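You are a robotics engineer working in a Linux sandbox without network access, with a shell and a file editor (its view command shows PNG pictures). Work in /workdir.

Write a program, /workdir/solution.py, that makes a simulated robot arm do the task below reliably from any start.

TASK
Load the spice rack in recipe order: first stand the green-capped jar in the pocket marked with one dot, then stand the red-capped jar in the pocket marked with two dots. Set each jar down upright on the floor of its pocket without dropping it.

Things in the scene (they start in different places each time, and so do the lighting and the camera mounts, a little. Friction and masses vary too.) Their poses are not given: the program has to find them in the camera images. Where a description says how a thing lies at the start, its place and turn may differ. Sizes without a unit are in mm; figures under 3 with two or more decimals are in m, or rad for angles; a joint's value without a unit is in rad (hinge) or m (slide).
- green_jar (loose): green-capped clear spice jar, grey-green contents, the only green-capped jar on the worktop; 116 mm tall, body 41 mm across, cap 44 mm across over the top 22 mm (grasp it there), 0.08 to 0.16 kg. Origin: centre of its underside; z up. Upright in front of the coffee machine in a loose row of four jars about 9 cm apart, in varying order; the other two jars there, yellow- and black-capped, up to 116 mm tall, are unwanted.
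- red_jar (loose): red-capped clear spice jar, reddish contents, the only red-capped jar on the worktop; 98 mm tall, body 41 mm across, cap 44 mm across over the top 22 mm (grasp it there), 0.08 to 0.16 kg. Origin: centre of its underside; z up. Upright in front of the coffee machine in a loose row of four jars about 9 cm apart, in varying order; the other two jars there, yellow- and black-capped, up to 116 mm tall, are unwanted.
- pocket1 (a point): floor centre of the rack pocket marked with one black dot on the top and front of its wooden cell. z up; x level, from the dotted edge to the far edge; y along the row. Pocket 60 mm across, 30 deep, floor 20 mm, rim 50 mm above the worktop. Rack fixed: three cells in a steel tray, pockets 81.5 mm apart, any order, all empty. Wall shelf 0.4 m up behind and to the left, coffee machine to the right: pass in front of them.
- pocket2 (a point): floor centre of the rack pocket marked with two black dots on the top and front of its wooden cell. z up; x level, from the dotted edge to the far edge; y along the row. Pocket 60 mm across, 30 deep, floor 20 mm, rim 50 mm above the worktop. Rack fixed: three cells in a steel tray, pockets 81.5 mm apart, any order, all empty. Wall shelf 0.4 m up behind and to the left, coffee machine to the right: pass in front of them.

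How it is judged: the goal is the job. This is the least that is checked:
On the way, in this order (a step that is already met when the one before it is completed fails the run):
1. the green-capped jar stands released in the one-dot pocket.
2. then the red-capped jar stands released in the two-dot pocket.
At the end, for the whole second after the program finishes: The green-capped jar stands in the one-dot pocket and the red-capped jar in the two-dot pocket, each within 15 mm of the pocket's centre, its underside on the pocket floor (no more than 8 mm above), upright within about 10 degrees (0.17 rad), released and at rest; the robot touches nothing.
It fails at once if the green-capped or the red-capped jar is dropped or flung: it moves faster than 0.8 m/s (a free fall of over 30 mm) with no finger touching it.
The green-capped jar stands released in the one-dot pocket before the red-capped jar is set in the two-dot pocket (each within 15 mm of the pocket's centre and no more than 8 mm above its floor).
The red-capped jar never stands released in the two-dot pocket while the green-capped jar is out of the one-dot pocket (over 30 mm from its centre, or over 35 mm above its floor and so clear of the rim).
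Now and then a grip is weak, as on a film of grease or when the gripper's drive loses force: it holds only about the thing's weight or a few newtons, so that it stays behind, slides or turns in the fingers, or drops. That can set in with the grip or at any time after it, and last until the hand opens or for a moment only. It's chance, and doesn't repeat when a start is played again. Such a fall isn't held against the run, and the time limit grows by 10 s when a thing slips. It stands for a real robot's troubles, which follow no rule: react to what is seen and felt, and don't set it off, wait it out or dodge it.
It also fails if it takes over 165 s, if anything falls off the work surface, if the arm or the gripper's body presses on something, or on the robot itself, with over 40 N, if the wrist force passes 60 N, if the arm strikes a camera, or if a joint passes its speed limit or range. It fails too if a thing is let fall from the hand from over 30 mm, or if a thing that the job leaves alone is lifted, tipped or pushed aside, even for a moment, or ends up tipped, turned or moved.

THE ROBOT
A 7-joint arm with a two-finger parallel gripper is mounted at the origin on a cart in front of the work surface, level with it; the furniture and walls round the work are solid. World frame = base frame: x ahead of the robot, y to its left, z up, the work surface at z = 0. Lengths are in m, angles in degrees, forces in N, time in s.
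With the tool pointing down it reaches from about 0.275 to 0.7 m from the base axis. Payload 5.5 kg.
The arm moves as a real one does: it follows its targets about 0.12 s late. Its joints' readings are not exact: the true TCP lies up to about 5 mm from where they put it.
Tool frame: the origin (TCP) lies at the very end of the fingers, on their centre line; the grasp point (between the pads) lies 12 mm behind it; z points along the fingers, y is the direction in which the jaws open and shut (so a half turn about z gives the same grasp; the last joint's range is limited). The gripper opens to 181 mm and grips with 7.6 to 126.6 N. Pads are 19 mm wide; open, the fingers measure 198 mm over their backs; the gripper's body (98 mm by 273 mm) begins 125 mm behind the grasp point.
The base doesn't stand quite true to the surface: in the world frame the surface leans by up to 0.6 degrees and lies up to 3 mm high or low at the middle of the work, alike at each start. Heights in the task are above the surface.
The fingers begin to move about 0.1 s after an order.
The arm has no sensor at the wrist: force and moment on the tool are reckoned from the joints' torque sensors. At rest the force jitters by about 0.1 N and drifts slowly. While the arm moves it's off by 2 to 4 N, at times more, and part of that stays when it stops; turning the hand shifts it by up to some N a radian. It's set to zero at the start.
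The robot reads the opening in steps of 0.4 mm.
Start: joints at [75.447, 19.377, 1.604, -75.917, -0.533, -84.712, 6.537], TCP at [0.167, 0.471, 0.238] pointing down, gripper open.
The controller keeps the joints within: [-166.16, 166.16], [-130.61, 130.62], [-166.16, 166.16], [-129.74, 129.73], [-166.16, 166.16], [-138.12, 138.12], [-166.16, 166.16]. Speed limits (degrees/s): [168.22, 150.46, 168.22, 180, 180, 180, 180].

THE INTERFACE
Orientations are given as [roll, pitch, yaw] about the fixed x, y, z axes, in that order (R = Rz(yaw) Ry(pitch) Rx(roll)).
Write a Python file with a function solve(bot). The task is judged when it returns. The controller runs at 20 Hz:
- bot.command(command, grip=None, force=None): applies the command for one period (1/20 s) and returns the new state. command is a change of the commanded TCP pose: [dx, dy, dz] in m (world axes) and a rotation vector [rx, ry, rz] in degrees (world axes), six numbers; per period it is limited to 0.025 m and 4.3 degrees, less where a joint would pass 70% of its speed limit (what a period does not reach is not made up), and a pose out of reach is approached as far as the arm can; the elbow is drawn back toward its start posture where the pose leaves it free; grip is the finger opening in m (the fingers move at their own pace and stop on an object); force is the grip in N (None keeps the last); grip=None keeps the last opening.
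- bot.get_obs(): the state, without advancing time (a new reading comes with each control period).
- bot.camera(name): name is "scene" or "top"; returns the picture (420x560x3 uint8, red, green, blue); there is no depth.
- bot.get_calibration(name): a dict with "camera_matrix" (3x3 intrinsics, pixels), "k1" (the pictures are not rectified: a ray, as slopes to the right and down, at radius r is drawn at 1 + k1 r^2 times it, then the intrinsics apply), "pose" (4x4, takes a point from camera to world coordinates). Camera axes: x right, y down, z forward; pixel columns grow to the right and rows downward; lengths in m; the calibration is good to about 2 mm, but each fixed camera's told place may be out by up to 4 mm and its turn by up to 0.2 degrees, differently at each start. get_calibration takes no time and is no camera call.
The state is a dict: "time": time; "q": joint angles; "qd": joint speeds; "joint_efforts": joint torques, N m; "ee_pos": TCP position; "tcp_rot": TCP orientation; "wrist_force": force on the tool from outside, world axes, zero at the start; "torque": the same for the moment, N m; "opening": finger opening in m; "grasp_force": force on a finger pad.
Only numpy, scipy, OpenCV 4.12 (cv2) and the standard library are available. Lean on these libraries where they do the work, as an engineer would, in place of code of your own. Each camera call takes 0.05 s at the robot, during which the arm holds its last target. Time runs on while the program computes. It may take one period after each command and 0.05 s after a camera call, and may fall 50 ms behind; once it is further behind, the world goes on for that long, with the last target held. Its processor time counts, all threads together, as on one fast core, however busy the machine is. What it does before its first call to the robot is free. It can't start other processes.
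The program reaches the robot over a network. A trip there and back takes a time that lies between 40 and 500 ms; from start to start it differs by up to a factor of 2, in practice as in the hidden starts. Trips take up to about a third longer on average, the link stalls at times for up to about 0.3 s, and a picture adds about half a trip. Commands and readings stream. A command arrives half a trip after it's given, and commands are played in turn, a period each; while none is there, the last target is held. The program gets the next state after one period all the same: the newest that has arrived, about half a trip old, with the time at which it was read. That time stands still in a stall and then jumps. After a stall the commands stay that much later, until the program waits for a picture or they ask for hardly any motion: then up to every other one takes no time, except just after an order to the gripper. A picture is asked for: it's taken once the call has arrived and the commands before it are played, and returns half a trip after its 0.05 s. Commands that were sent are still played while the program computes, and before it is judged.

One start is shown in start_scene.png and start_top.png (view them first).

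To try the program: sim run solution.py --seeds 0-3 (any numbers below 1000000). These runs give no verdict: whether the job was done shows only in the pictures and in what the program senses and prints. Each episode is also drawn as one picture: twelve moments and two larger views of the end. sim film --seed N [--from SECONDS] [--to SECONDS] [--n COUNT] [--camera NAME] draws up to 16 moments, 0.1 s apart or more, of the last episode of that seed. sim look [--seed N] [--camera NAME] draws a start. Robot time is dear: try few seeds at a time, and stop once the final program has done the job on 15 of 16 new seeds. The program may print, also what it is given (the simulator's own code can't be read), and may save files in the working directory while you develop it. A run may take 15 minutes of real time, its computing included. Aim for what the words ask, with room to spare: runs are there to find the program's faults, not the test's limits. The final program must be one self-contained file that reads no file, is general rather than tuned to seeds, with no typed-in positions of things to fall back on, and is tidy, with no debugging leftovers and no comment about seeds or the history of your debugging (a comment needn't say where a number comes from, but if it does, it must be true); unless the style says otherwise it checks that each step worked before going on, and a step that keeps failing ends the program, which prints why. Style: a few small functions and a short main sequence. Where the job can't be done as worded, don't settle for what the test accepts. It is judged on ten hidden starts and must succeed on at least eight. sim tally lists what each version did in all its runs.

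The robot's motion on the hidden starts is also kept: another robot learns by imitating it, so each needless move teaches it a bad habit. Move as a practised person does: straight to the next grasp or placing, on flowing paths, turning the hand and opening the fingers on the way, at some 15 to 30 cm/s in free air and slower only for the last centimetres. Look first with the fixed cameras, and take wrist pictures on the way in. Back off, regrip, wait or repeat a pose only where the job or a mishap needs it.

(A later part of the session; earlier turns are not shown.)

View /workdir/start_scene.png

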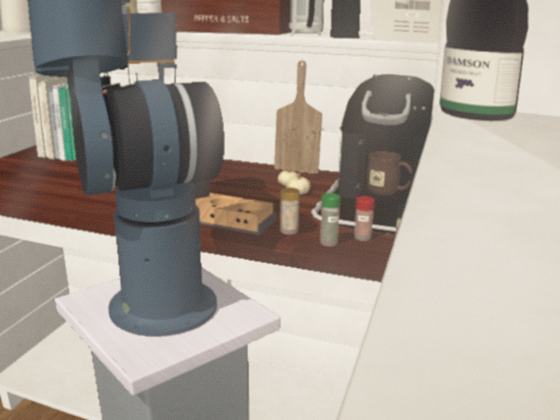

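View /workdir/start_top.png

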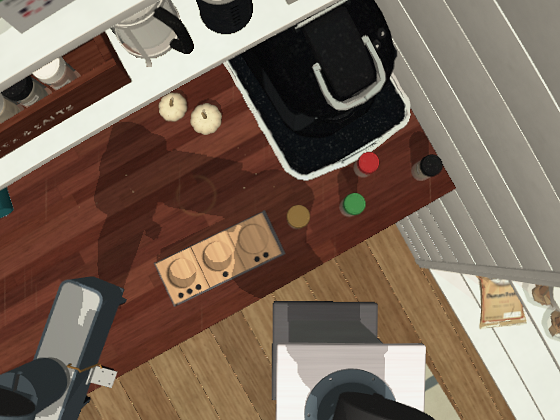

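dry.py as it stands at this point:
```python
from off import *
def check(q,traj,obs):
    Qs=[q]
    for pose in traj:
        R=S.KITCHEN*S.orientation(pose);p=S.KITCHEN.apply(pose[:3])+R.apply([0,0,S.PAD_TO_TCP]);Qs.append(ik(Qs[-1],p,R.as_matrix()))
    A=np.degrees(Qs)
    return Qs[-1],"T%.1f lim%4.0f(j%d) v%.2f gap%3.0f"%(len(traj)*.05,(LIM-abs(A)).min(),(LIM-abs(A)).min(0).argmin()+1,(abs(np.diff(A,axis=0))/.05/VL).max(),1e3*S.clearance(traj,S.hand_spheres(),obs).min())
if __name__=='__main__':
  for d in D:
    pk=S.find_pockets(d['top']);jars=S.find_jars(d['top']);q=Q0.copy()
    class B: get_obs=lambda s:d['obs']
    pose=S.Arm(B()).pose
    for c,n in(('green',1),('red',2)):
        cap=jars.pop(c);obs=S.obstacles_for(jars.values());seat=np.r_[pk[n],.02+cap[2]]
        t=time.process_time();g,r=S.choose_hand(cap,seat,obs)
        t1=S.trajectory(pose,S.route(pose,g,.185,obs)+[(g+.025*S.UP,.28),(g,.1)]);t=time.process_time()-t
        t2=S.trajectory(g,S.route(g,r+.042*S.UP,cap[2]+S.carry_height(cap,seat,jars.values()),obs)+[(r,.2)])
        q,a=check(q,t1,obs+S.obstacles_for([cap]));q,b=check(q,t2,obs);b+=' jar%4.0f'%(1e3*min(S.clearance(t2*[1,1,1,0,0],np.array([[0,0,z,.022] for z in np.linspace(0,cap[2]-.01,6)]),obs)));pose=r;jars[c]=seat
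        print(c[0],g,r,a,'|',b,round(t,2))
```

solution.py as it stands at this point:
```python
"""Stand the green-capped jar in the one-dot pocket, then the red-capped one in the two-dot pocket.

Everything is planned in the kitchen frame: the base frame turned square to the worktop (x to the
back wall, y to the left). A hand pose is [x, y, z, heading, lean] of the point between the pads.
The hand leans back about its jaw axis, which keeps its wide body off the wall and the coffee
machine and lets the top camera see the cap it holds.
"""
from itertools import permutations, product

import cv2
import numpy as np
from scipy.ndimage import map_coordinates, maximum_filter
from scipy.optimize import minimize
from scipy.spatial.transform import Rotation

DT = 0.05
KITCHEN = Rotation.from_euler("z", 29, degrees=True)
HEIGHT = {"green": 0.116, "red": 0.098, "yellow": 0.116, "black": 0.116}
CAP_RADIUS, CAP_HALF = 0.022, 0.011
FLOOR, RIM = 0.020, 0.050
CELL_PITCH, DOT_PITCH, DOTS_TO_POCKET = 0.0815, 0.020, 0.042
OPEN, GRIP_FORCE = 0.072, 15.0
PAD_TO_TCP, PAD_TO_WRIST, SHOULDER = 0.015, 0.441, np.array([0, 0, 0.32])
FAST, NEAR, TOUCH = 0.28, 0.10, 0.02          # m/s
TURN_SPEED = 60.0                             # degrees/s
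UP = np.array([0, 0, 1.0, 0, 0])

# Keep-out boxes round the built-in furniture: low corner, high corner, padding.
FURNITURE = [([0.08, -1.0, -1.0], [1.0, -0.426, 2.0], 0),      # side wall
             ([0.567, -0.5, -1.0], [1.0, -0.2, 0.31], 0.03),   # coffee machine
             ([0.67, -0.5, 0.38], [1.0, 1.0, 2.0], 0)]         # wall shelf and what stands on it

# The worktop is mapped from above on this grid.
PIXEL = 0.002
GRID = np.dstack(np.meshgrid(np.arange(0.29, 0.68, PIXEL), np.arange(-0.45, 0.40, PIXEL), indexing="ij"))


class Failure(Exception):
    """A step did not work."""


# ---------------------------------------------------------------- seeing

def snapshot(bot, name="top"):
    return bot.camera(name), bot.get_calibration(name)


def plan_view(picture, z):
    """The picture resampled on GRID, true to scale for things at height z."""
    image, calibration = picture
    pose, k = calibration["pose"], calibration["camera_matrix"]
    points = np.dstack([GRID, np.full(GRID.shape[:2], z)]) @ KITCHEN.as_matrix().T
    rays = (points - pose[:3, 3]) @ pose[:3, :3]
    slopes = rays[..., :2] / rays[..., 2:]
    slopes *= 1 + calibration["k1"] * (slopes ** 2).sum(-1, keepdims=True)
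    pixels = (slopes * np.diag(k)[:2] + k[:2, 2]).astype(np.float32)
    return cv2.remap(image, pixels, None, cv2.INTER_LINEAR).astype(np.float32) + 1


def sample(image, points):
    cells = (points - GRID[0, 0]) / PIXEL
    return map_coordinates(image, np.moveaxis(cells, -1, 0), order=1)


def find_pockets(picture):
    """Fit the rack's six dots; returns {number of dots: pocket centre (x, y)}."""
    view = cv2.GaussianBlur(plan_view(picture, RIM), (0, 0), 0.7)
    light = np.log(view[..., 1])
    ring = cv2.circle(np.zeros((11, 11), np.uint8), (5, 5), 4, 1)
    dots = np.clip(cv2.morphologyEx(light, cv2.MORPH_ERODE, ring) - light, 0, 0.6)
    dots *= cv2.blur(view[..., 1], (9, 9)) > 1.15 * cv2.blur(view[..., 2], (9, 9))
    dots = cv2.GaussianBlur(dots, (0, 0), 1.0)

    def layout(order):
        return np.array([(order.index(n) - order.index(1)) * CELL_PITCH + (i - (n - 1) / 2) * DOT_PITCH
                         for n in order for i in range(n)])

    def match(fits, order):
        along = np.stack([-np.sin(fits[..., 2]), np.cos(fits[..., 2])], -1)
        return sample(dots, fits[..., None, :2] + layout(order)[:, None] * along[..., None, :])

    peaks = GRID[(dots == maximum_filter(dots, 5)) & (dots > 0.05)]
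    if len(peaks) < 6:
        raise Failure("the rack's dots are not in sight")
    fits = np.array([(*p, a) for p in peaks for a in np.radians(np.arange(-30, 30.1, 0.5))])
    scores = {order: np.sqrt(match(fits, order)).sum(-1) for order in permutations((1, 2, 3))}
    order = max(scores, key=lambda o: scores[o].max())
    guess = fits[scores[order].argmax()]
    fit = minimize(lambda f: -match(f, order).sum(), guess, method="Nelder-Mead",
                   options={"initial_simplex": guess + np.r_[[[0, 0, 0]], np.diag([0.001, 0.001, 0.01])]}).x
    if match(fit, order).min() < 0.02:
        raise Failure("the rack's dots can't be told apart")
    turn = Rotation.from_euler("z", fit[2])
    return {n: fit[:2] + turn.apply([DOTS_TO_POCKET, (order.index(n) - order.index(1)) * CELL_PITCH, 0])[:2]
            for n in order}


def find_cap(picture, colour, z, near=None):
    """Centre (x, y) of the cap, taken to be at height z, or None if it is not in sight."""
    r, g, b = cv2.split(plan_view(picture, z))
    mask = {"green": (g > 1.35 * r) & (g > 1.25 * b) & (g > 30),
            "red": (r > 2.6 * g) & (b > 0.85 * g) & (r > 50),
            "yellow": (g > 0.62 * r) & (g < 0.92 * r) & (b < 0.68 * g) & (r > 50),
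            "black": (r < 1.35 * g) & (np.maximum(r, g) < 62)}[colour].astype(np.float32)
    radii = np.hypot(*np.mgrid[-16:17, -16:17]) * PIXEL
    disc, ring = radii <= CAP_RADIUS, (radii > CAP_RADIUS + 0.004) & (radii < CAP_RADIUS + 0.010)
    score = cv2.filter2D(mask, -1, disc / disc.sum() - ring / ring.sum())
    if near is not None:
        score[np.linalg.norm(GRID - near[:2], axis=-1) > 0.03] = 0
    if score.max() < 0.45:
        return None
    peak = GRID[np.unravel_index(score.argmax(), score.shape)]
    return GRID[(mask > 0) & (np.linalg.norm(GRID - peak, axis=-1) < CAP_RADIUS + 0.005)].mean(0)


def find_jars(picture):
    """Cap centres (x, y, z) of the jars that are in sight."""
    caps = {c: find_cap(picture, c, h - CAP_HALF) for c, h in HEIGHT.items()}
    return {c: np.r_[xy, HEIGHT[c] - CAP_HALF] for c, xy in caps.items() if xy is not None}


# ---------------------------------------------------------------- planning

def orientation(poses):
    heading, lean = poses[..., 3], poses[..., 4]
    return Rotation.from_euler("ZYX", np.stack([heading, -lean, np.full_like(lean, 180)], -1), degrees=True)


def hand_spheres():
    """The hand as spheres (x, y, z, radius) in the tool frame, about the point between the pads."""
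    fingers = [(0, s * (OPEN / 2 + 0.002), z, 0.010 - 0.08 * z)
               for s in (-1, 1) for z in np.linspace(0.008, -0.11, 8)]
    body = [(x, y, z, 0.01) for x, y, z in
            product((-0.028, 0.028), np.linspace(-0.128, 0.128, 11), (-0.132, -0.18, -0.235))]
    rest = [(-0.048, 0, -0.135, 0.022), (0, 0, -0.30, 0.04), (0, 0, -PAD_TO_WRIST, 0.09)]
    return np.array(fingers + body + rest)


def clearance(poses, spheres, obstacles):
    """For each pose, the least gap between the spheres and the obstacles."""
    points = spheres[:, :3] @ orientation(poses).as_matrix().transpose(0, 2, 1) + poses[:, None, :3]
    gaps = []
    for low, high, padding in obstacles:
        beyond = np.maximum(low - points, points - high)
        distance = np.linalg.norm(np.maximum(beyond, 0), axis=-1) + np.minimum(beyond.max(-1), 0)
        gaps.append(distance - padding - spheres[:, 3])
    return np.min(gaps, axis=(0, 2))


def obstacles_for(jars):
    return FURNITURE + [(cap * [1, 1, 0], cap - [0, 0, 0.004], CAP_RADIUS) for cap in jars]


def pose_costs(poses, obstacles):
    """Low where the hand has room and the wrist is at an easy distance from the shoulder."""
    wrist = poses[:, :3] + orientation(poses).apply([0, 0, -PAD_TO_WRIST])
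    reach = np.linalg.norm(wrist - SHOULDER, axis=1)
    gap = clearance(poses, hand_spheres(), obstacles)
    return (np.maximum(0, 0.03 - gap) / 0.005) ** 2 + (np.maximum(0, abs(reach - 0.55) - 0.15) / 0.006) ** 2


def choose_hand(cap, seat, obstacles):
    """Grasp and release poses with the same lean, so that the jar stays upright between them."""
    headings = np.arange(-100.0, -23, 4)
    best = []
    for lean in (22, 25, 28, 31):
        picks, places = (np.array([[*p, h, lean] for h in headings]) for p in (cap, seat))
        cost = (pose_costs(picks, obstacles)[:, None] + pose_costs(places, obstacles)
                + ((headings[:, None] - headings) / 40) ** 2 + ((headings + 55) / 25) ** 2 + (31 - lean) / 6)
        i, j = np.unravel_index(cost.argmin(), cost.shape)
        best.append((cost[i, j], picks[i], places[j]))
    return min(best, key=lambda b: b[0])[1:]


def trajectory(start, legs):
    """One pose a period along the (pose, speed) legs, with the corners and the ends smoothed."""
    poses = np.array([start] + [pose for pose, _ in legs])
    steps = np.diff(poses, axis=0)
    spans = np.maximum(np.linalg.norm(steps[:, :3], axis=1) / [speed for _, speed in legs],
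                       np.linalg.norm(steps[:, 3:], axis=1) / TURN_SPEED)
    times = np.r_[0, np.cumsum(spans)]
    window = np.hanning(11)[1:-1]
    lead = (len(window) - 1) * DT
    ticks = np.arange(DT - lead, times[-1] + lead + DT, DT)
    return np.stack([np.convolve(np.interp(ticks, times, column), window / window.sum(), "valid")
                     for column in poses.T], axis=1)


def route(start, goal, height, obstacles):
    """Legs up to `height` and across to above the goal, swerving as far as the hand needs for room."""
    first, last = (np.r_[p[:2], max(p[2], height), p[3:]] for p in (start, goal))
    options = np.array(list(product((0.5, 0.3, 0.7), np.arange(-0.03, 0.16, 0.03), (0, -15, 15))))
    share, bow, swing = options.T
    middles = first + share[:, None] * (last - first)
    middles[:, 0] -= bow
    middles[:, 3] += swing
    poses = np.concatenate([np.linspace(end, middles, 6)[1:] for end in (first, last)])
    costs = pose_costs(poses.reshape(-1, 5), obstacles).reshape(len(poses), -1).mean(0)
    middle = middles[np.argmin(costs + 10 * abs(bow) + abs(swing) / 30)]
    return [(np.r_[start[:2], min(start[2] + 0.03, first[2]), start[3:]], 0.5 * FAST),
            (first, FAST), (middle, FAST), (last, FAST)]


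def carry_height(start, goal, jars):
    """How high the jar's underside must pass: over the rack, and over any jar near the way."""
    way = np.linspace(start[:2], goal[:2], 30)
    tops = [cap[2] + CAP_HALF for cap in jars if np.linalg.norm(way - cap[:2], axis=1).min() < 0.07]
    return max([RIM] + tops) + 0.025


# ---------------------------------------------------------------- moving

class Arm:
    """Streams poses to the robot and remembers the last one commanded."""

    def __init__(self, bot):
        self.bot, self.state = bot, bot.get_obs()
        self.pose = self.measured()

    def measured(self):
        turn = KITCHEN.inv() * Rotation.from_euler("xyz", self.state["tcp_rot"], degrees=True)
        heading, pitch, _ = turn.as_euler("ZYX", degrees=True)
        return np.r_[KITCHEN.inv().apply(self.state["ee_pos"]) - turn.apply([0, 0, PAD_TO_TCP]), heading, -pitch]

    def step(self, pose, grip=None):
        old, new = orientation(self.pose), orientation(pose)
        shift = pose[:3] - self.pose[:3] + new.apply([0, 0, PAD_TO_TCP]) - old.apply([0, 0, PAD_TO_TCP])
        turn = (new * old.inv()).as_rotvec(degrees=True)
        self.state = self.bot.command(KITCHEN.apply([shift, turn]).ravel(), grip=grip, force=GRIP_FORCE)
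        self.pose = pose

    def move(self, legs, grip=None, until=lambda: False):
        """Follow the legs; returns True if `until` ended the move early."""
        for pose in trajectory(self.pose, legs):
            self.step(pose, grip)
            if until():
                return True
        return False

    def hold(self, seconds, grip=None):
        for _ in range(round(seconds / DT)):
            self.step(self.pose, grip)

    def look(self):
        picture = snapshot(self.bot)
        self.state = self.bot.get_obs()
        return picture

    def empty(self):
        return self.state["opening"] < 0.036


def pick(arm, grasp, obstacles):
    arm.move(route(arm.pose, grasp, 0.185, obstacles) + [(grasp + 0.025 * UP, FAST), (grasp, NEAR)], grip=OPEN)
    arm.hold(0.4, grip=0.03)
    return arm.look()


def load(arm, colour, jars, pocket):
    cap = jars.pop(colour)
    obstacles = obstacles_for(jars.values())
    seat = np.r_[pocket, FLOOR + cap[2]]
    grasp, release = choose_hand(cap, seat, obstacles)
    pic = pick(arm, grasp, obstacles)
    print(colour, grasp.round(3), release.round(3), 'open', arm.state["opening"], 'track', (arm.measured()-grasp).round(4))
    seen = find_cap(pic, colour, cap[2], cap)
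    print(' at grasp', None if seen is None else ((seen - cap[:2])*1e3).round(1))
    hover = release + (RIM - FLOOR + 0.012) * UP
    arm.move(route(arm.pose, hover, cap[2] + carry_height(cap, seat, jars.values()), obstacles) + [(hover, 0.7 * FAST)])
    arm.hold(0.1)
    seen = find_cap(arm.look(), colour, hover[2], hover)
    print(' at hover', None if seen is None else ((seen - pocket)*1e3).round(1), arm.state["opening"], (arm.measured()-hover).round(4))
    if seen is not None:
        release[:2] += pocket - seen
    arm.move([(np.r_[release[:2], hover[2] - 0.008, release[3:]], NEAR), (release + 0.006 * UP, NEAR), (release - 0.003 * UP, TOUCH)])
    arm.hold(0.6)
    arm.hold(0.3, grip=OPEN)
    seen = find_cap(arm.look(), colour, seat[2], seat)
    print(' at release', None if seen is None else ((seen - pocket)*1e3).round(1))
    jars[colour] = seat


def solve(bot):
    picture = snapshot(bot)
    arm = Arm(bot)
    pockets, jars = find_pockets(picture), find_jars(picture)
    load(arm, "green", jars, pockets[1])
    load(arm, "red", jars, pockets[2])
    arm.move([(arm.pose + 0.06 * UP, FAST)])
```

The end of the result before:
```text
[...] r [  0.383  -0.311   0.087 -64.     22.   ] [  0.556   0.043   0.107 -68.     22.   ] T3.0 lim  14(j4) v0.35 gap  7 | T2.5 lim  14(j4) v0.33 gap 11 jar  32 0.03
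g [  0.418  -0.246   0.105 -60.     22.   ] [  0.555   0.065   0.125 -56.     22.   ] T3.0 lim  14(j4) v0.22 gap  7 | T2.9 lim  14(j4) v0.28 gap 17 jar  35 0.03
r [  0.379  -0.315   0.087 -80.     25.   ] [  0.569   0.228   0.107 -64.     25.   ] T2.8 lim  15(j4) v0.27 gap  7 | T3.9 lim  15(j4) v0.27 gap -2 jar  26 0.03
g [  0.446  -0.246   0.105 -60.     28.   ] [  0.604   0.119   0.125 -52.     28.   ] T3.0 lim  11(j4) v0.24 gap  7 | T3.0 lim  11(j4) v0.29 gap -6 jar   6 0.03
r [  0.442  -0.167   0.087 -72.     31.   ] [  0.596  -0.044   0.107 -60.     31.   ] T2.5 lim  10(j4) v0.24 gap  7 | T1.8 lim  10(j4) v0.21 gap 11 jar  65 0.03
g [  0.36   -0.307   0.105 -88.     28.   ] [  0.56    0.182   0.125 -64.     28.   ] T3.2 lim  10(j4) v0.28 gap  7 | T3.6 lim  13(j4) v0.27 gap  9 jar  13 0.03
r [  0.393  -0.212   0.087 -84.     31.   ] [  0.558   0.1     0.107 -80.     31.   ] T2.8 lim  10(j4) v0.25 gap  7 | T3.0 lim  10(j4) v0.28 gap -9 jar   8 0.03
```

```bash
cd /workdir; python3 - <<'E'
s=open('solution.py').read()
a=s.index("def route");b=s.index("# ---------------------------------------------------------------- moving")
s=s[:a]+'''def passing_height(starts, ends, jars):
    """For each straight leg, the height that clears the rack and any jar near it."""
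    ways = np.linspace(starts[..., :2], ends[..., :2], 12)
    tops = [(np.linalg.norm(ways - cap[:2], axis=-1).min(0) < 0.08) * (cap[2] + CAP_HALF) for cap in jars]
    return np.max(tops, axis=0, initial=RIM) + HEADROOM


def route(start, goal, hang, jars):
    """Legs up, across and to above the goal for a load that reaches `hang` below the pads.

    The middle of the way is shifted and turned as far as the hand needs for room.
    """
    options = np.array(list(product((0.5, 0.3, 0.7), np.arange(-0.03, 0.16, 0.03), (0, -15, 15))))
    share, bow, swing = options.T
    first, last = np.tile(start, (len(options), 1)), np.tile(goal, (len(options), 1))
    middle = first + share[:, None] * (last - first)
    middle[:, 0] -= bow
    middle[:, 3] += swing
    first[:, 2] = np.maximum(start[2], passing_height(first, middle, jars) + hang)
    last[:, 2] = np.maximum(goal[2], passing_height(middle, last, jars) + hang)
    middle[:, 2] = np.maximum(first[:, 2], last[:, 2])
    poses = np.concatenate([np.linspace(end, middle, 6) for end in (first, last)])
    costs = pose_costs(poses.reshape(-1, 5), FURNITURE).reshape(len(poses), -1).mean(0)
    i = np.argmin(costs + 10 * abs(bow) + abs(swing) / 30 + 3 * (first[:, 2] + last[:, 2]))
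    lift_off = start + min(0.03, first[i, 2] - start[2]) * UP
    return [(lift_off, 0.5 * FAST), (first[i], FAST), (middle[i], FAST), (last[i], FAST)]


'''+s[b:]
s=s.replace("OPEN, GRIP_FORCE","HEADROOM = 0.028\nOPEN, GRIP_FORCE")
s=s.replace("([0.67, -0.5, 0.38]","([0.66, -0.5, 0.385]")
s=s.replace('''        cost = (pose_costs(picks, obstacles)[:, None] + pose_costs(places, obstacles)
''','''        at_pick, at_place = (pose_costs(p, obstacles) + pose_costs(p + 0.08 * UP, obstacles) for p in (picks, places))
        cost = (at_pick[:, None] + at_place
''')
s=s.replace("def pick(arm, grasp, obstacles)","def pick(arm, grasp, jars)").replace("route(arm.pose, grasp, 0.185, obstacles)","route(arm.pose, grasp, 0.022, jars)").replace("pick(arm, grasp, obstacles)","pick(arm, grasp, [cap, *jars.values()])")
s=s.replace("cap[2] + carry_height(cap, seat, jars.values()), obstacles)","cap[2], jars.values())")
open('solution.py','w').write(s)
s=open('dry.py').read().replace(".185,obs",".022,[cap,*jars.values()]").replace("cap[2]+S.carry_height(cap,seat,jars.values()),obs","cap[2],jars.values()").replace("cap[2]-.01,","cap[2]-.018,")
open('dry.py','w').write(s)
E
python3 dry.py
```

```text
g [  0.408  -0.211   0.105 -80.     31.   ] [  0.536   0.202   0.125 -64.     31.   ] T2.9 lim  10(j4) v0.32 gap  7 | T2.9 lim  10(j4) v0.26 gap 28 jar  23 0.03
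r [  0.423  -0.065   0.087 -72.     31.   ] [  0.56    0.041   0.107 -56.     31.   ] T2.2 lim  10(j4) v0.23 gap  7 | T1.7 lim  10(j4) v0.19 gap 44 jar 119 0.03
g [  0.454  -0.041   0.105 -60.     31.   ] [  0.549   0.139   0.125 -56.     31.   ] T2.6 lim   9(j4) v0.41 gap  7 | T1.9 lim   9(j4) v0.22 gap 50 jar 112 0.03
r [   0.359   -0.242    0.087 -100.      22.   ] [  0.557   0.22    0.107 -48.     22.   ] T2.8 lim  19(j4) v0.25 gap  7 | T3.6 lim  19(j4) v0.26 gap 17 jar  22 0.03
g [  0.446  -0.257   0.105 -44.     22.   ] [  0.494   0.073   0.125 -52.     22.   ] T3.0 lim  17(j4) v0.19 gap  7 | T2.6 lim  17(j4) v0.37 gap 31 jar  24 0.03
r [  0.357  -0.31    0.087 -92.     31.   ] [  0.49    0.155   0.107 -64.     31.   ] T2.7 lim  12(j4) v0.22 gap  7 | T3.5 lim  12(j4) v0.27 gap 27 jar  23 0.03
g [  0.452  -0.294   0.105 -36.     25.   ] [  0.492   0.084   0.125 -48.     25.   ] T3.1 lim  18(j4) v0.19 gap  7 | T2.5 lim  18(j4) v0.45 gap 24 jar  49 0.03
r [  0.576  -0.085   0.087 -52.     31.   ] [  0.487   0.002   0.107 -80.     31.   ] T1.9 lim  22(j4) v0.20 gap  7 | T1.6 lim  23(j4) v0.37 gap 27 jar  37 0.03
g [  0.399  -0.215   0.105 -80.     31.   ] [  0.494   0.057   0.125 -64.     31.   ] T2.9 lim   9(j4) v0.32 gap  7 | T2.5 lim   9(j4) v0.27 gap 31 jar  17 0.03
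r [  0.448  -0.364   0.087 -52.     31.   ] [  0.496   0.138   0.107 -56.     31.   ] T2.8 lim   7(j4) v0.49 gap  5 | T3.6 lim  13(j4) v0.42 gap  5 jar  17 0.03
g [  0.358  -0.283   0.105 -92.     31.   ] [  0.604   0.154   0.125 -36.     31.   ] T3.2 lim  11(j4) v0.33 gap  7 | T3.2 lim  12(j4) v0.27 gap 33 jar  17 0.03
r [  0.454  -0.02    0.087 -60.     31.   ] [  0.591  -0.009   0.107 -44.     31.   ] T2.0 lim  10(j4) v0.17 gap  7 | T1.6 lim  10(j4) v0.26 gap 46 jar 119 0.03
g [  0.426  -0.242   0.105 -52.     22.   ] [  0.427   0.009   0.125 -56.     22.   ] T2.9 lim  14(j4) v0.20 gap  7 | T2.3 lim  13(j4) v0.36 gap 18 jar  34 0.03
r [  0.392  -0.352   0.087 -64.     25.   ] [  0.428  -0.073   0.107 -68.     25.   ] T2.5 lim  13(j4) v0.29 gap  7 | T2.4 lim  13(j4) v0.36 gap 28 jar  38 0.03
g [  0.439  -0.164   0.105 -72.     31.   ] [  0.595   0.084   0.125 -36.     31.   ] T2.8 lim  10(j4) v0.35 gap  7 | T2.1 lim  11(j4) v0.20 gap 51 jar  37 0.03
r [  0.356  -0.28    0.087 -96.     31.   ] [  0.598   0.165   0.107 -44.     31.   ] T2.7 lim  13(j4) v0.23 gap  7 | T3.5 lim  13(j4) v0.22 gap  4 jar  30 0.03
g [  0.432  -0.317   0.105 -44.     25.   ] [  0.452   0.106   0.125 -52.     25.   ] T3.2 lim  17(j4) v0.19 gap  7 | T2.9 lim  17(j4) v0.47 gap 21 jar  17 0.03
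r [  0.398  -0.226   0.087 -72.     22.   ] [  0.461   0.024   0.107 -64.     22.   ] T2.4 lim  12(j4) v0.23 gap  7 | T2.4 lim  12(j4) v0.28 gap 14 jar  22 0.03
g [  0.534  -0.053   0.105 -56.     31.   ] [  0.484   0.131   0.125 -56.     31.   ] T2.5 lim  20(j4) v0.38 gap  7 | T1.8 lim  20(j4) v0.20 gap 64 jar  99 0.03
r [  0.397  -0.299   0.087 -60.     22.   ] [  0.493   0.05    0.107 -60.     22.   ] T2.8 lim  13(j4) v0.39 gap  7 | T2.7 lim  14(j4) v0.30 gap 29 jar  38 0.03
g [  0.424  -0.096   0.105 -72.     31.   ] [  0.561   0.124   0.125 -52.     31.   ] T2.8 lim   9(j4) v0.38 gap  7 | T2.1 lim  10(j4) v0.20 gap 49 jar 125 0.03
r [  0.383  -0.311   0.087 -64.     22.   ] [  0.556   0.043   0.107 -52.     22.   ] T2.9 lim  13(j4) v0.32 gap  7 | T2.8 lim  14(j4) v0.27 gap 19 jar  32 0.03
g [  0.418  -0.246   0.105 -60.     22.   ] [  0.555   0.065   0.125 -44.     22.   ] T2.9 lim  14(j4) v0.21 gap  7 | T2.6 lim  14(j4) v0.28 gap 19 jar  35 0.03
r [  0.379  -0.315   0.087 -76.     25.   ] [  0.569   0.228   0.107 -48.     25.   ] T2.7 lim  13(j4) v0.24 gap  7 | T3.5 lim  13(j4) v0.28 gap 32 jar  21 0.03
g [  0.446  -0.246   0.105 -56.     25.   ] [  0.604   0.119   0.125 -28.     25.   ] T2.9 lim  14(j4) v0.22 gap  7 | T2.8 lim  14(j4) v0.28 gap 12 jar  31 0.03
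r [  0.442  -0.167   0.087 -72.     31.   ] [  0.596  -0.044   0.107 -44.     31.   ] T2.3 lim  11(j4) v0.19 gap  7 | T1.8 lim  11(j4) v0.21 gap 40 jar  52 0.03
g [  0.36   -0.307   0.105 -88.     31.   ] [  0.56    0.182   0.125 -52.     31.   ] T3.2 lim  10(j4) v0.33 gap  7 | T3.2 lim  10(j4) v0.28 gap 28 jar  23 0.03
r [  0.393  -0.212   0.087 -84.     31.   ] [  0.558   0.1     0.107 -60.     31.   ] T2.7 lim  10(j4) v0.22 gap  7 | T2.7 lim  10(j4) v0.27 gap 17 jar  25 0.03
```

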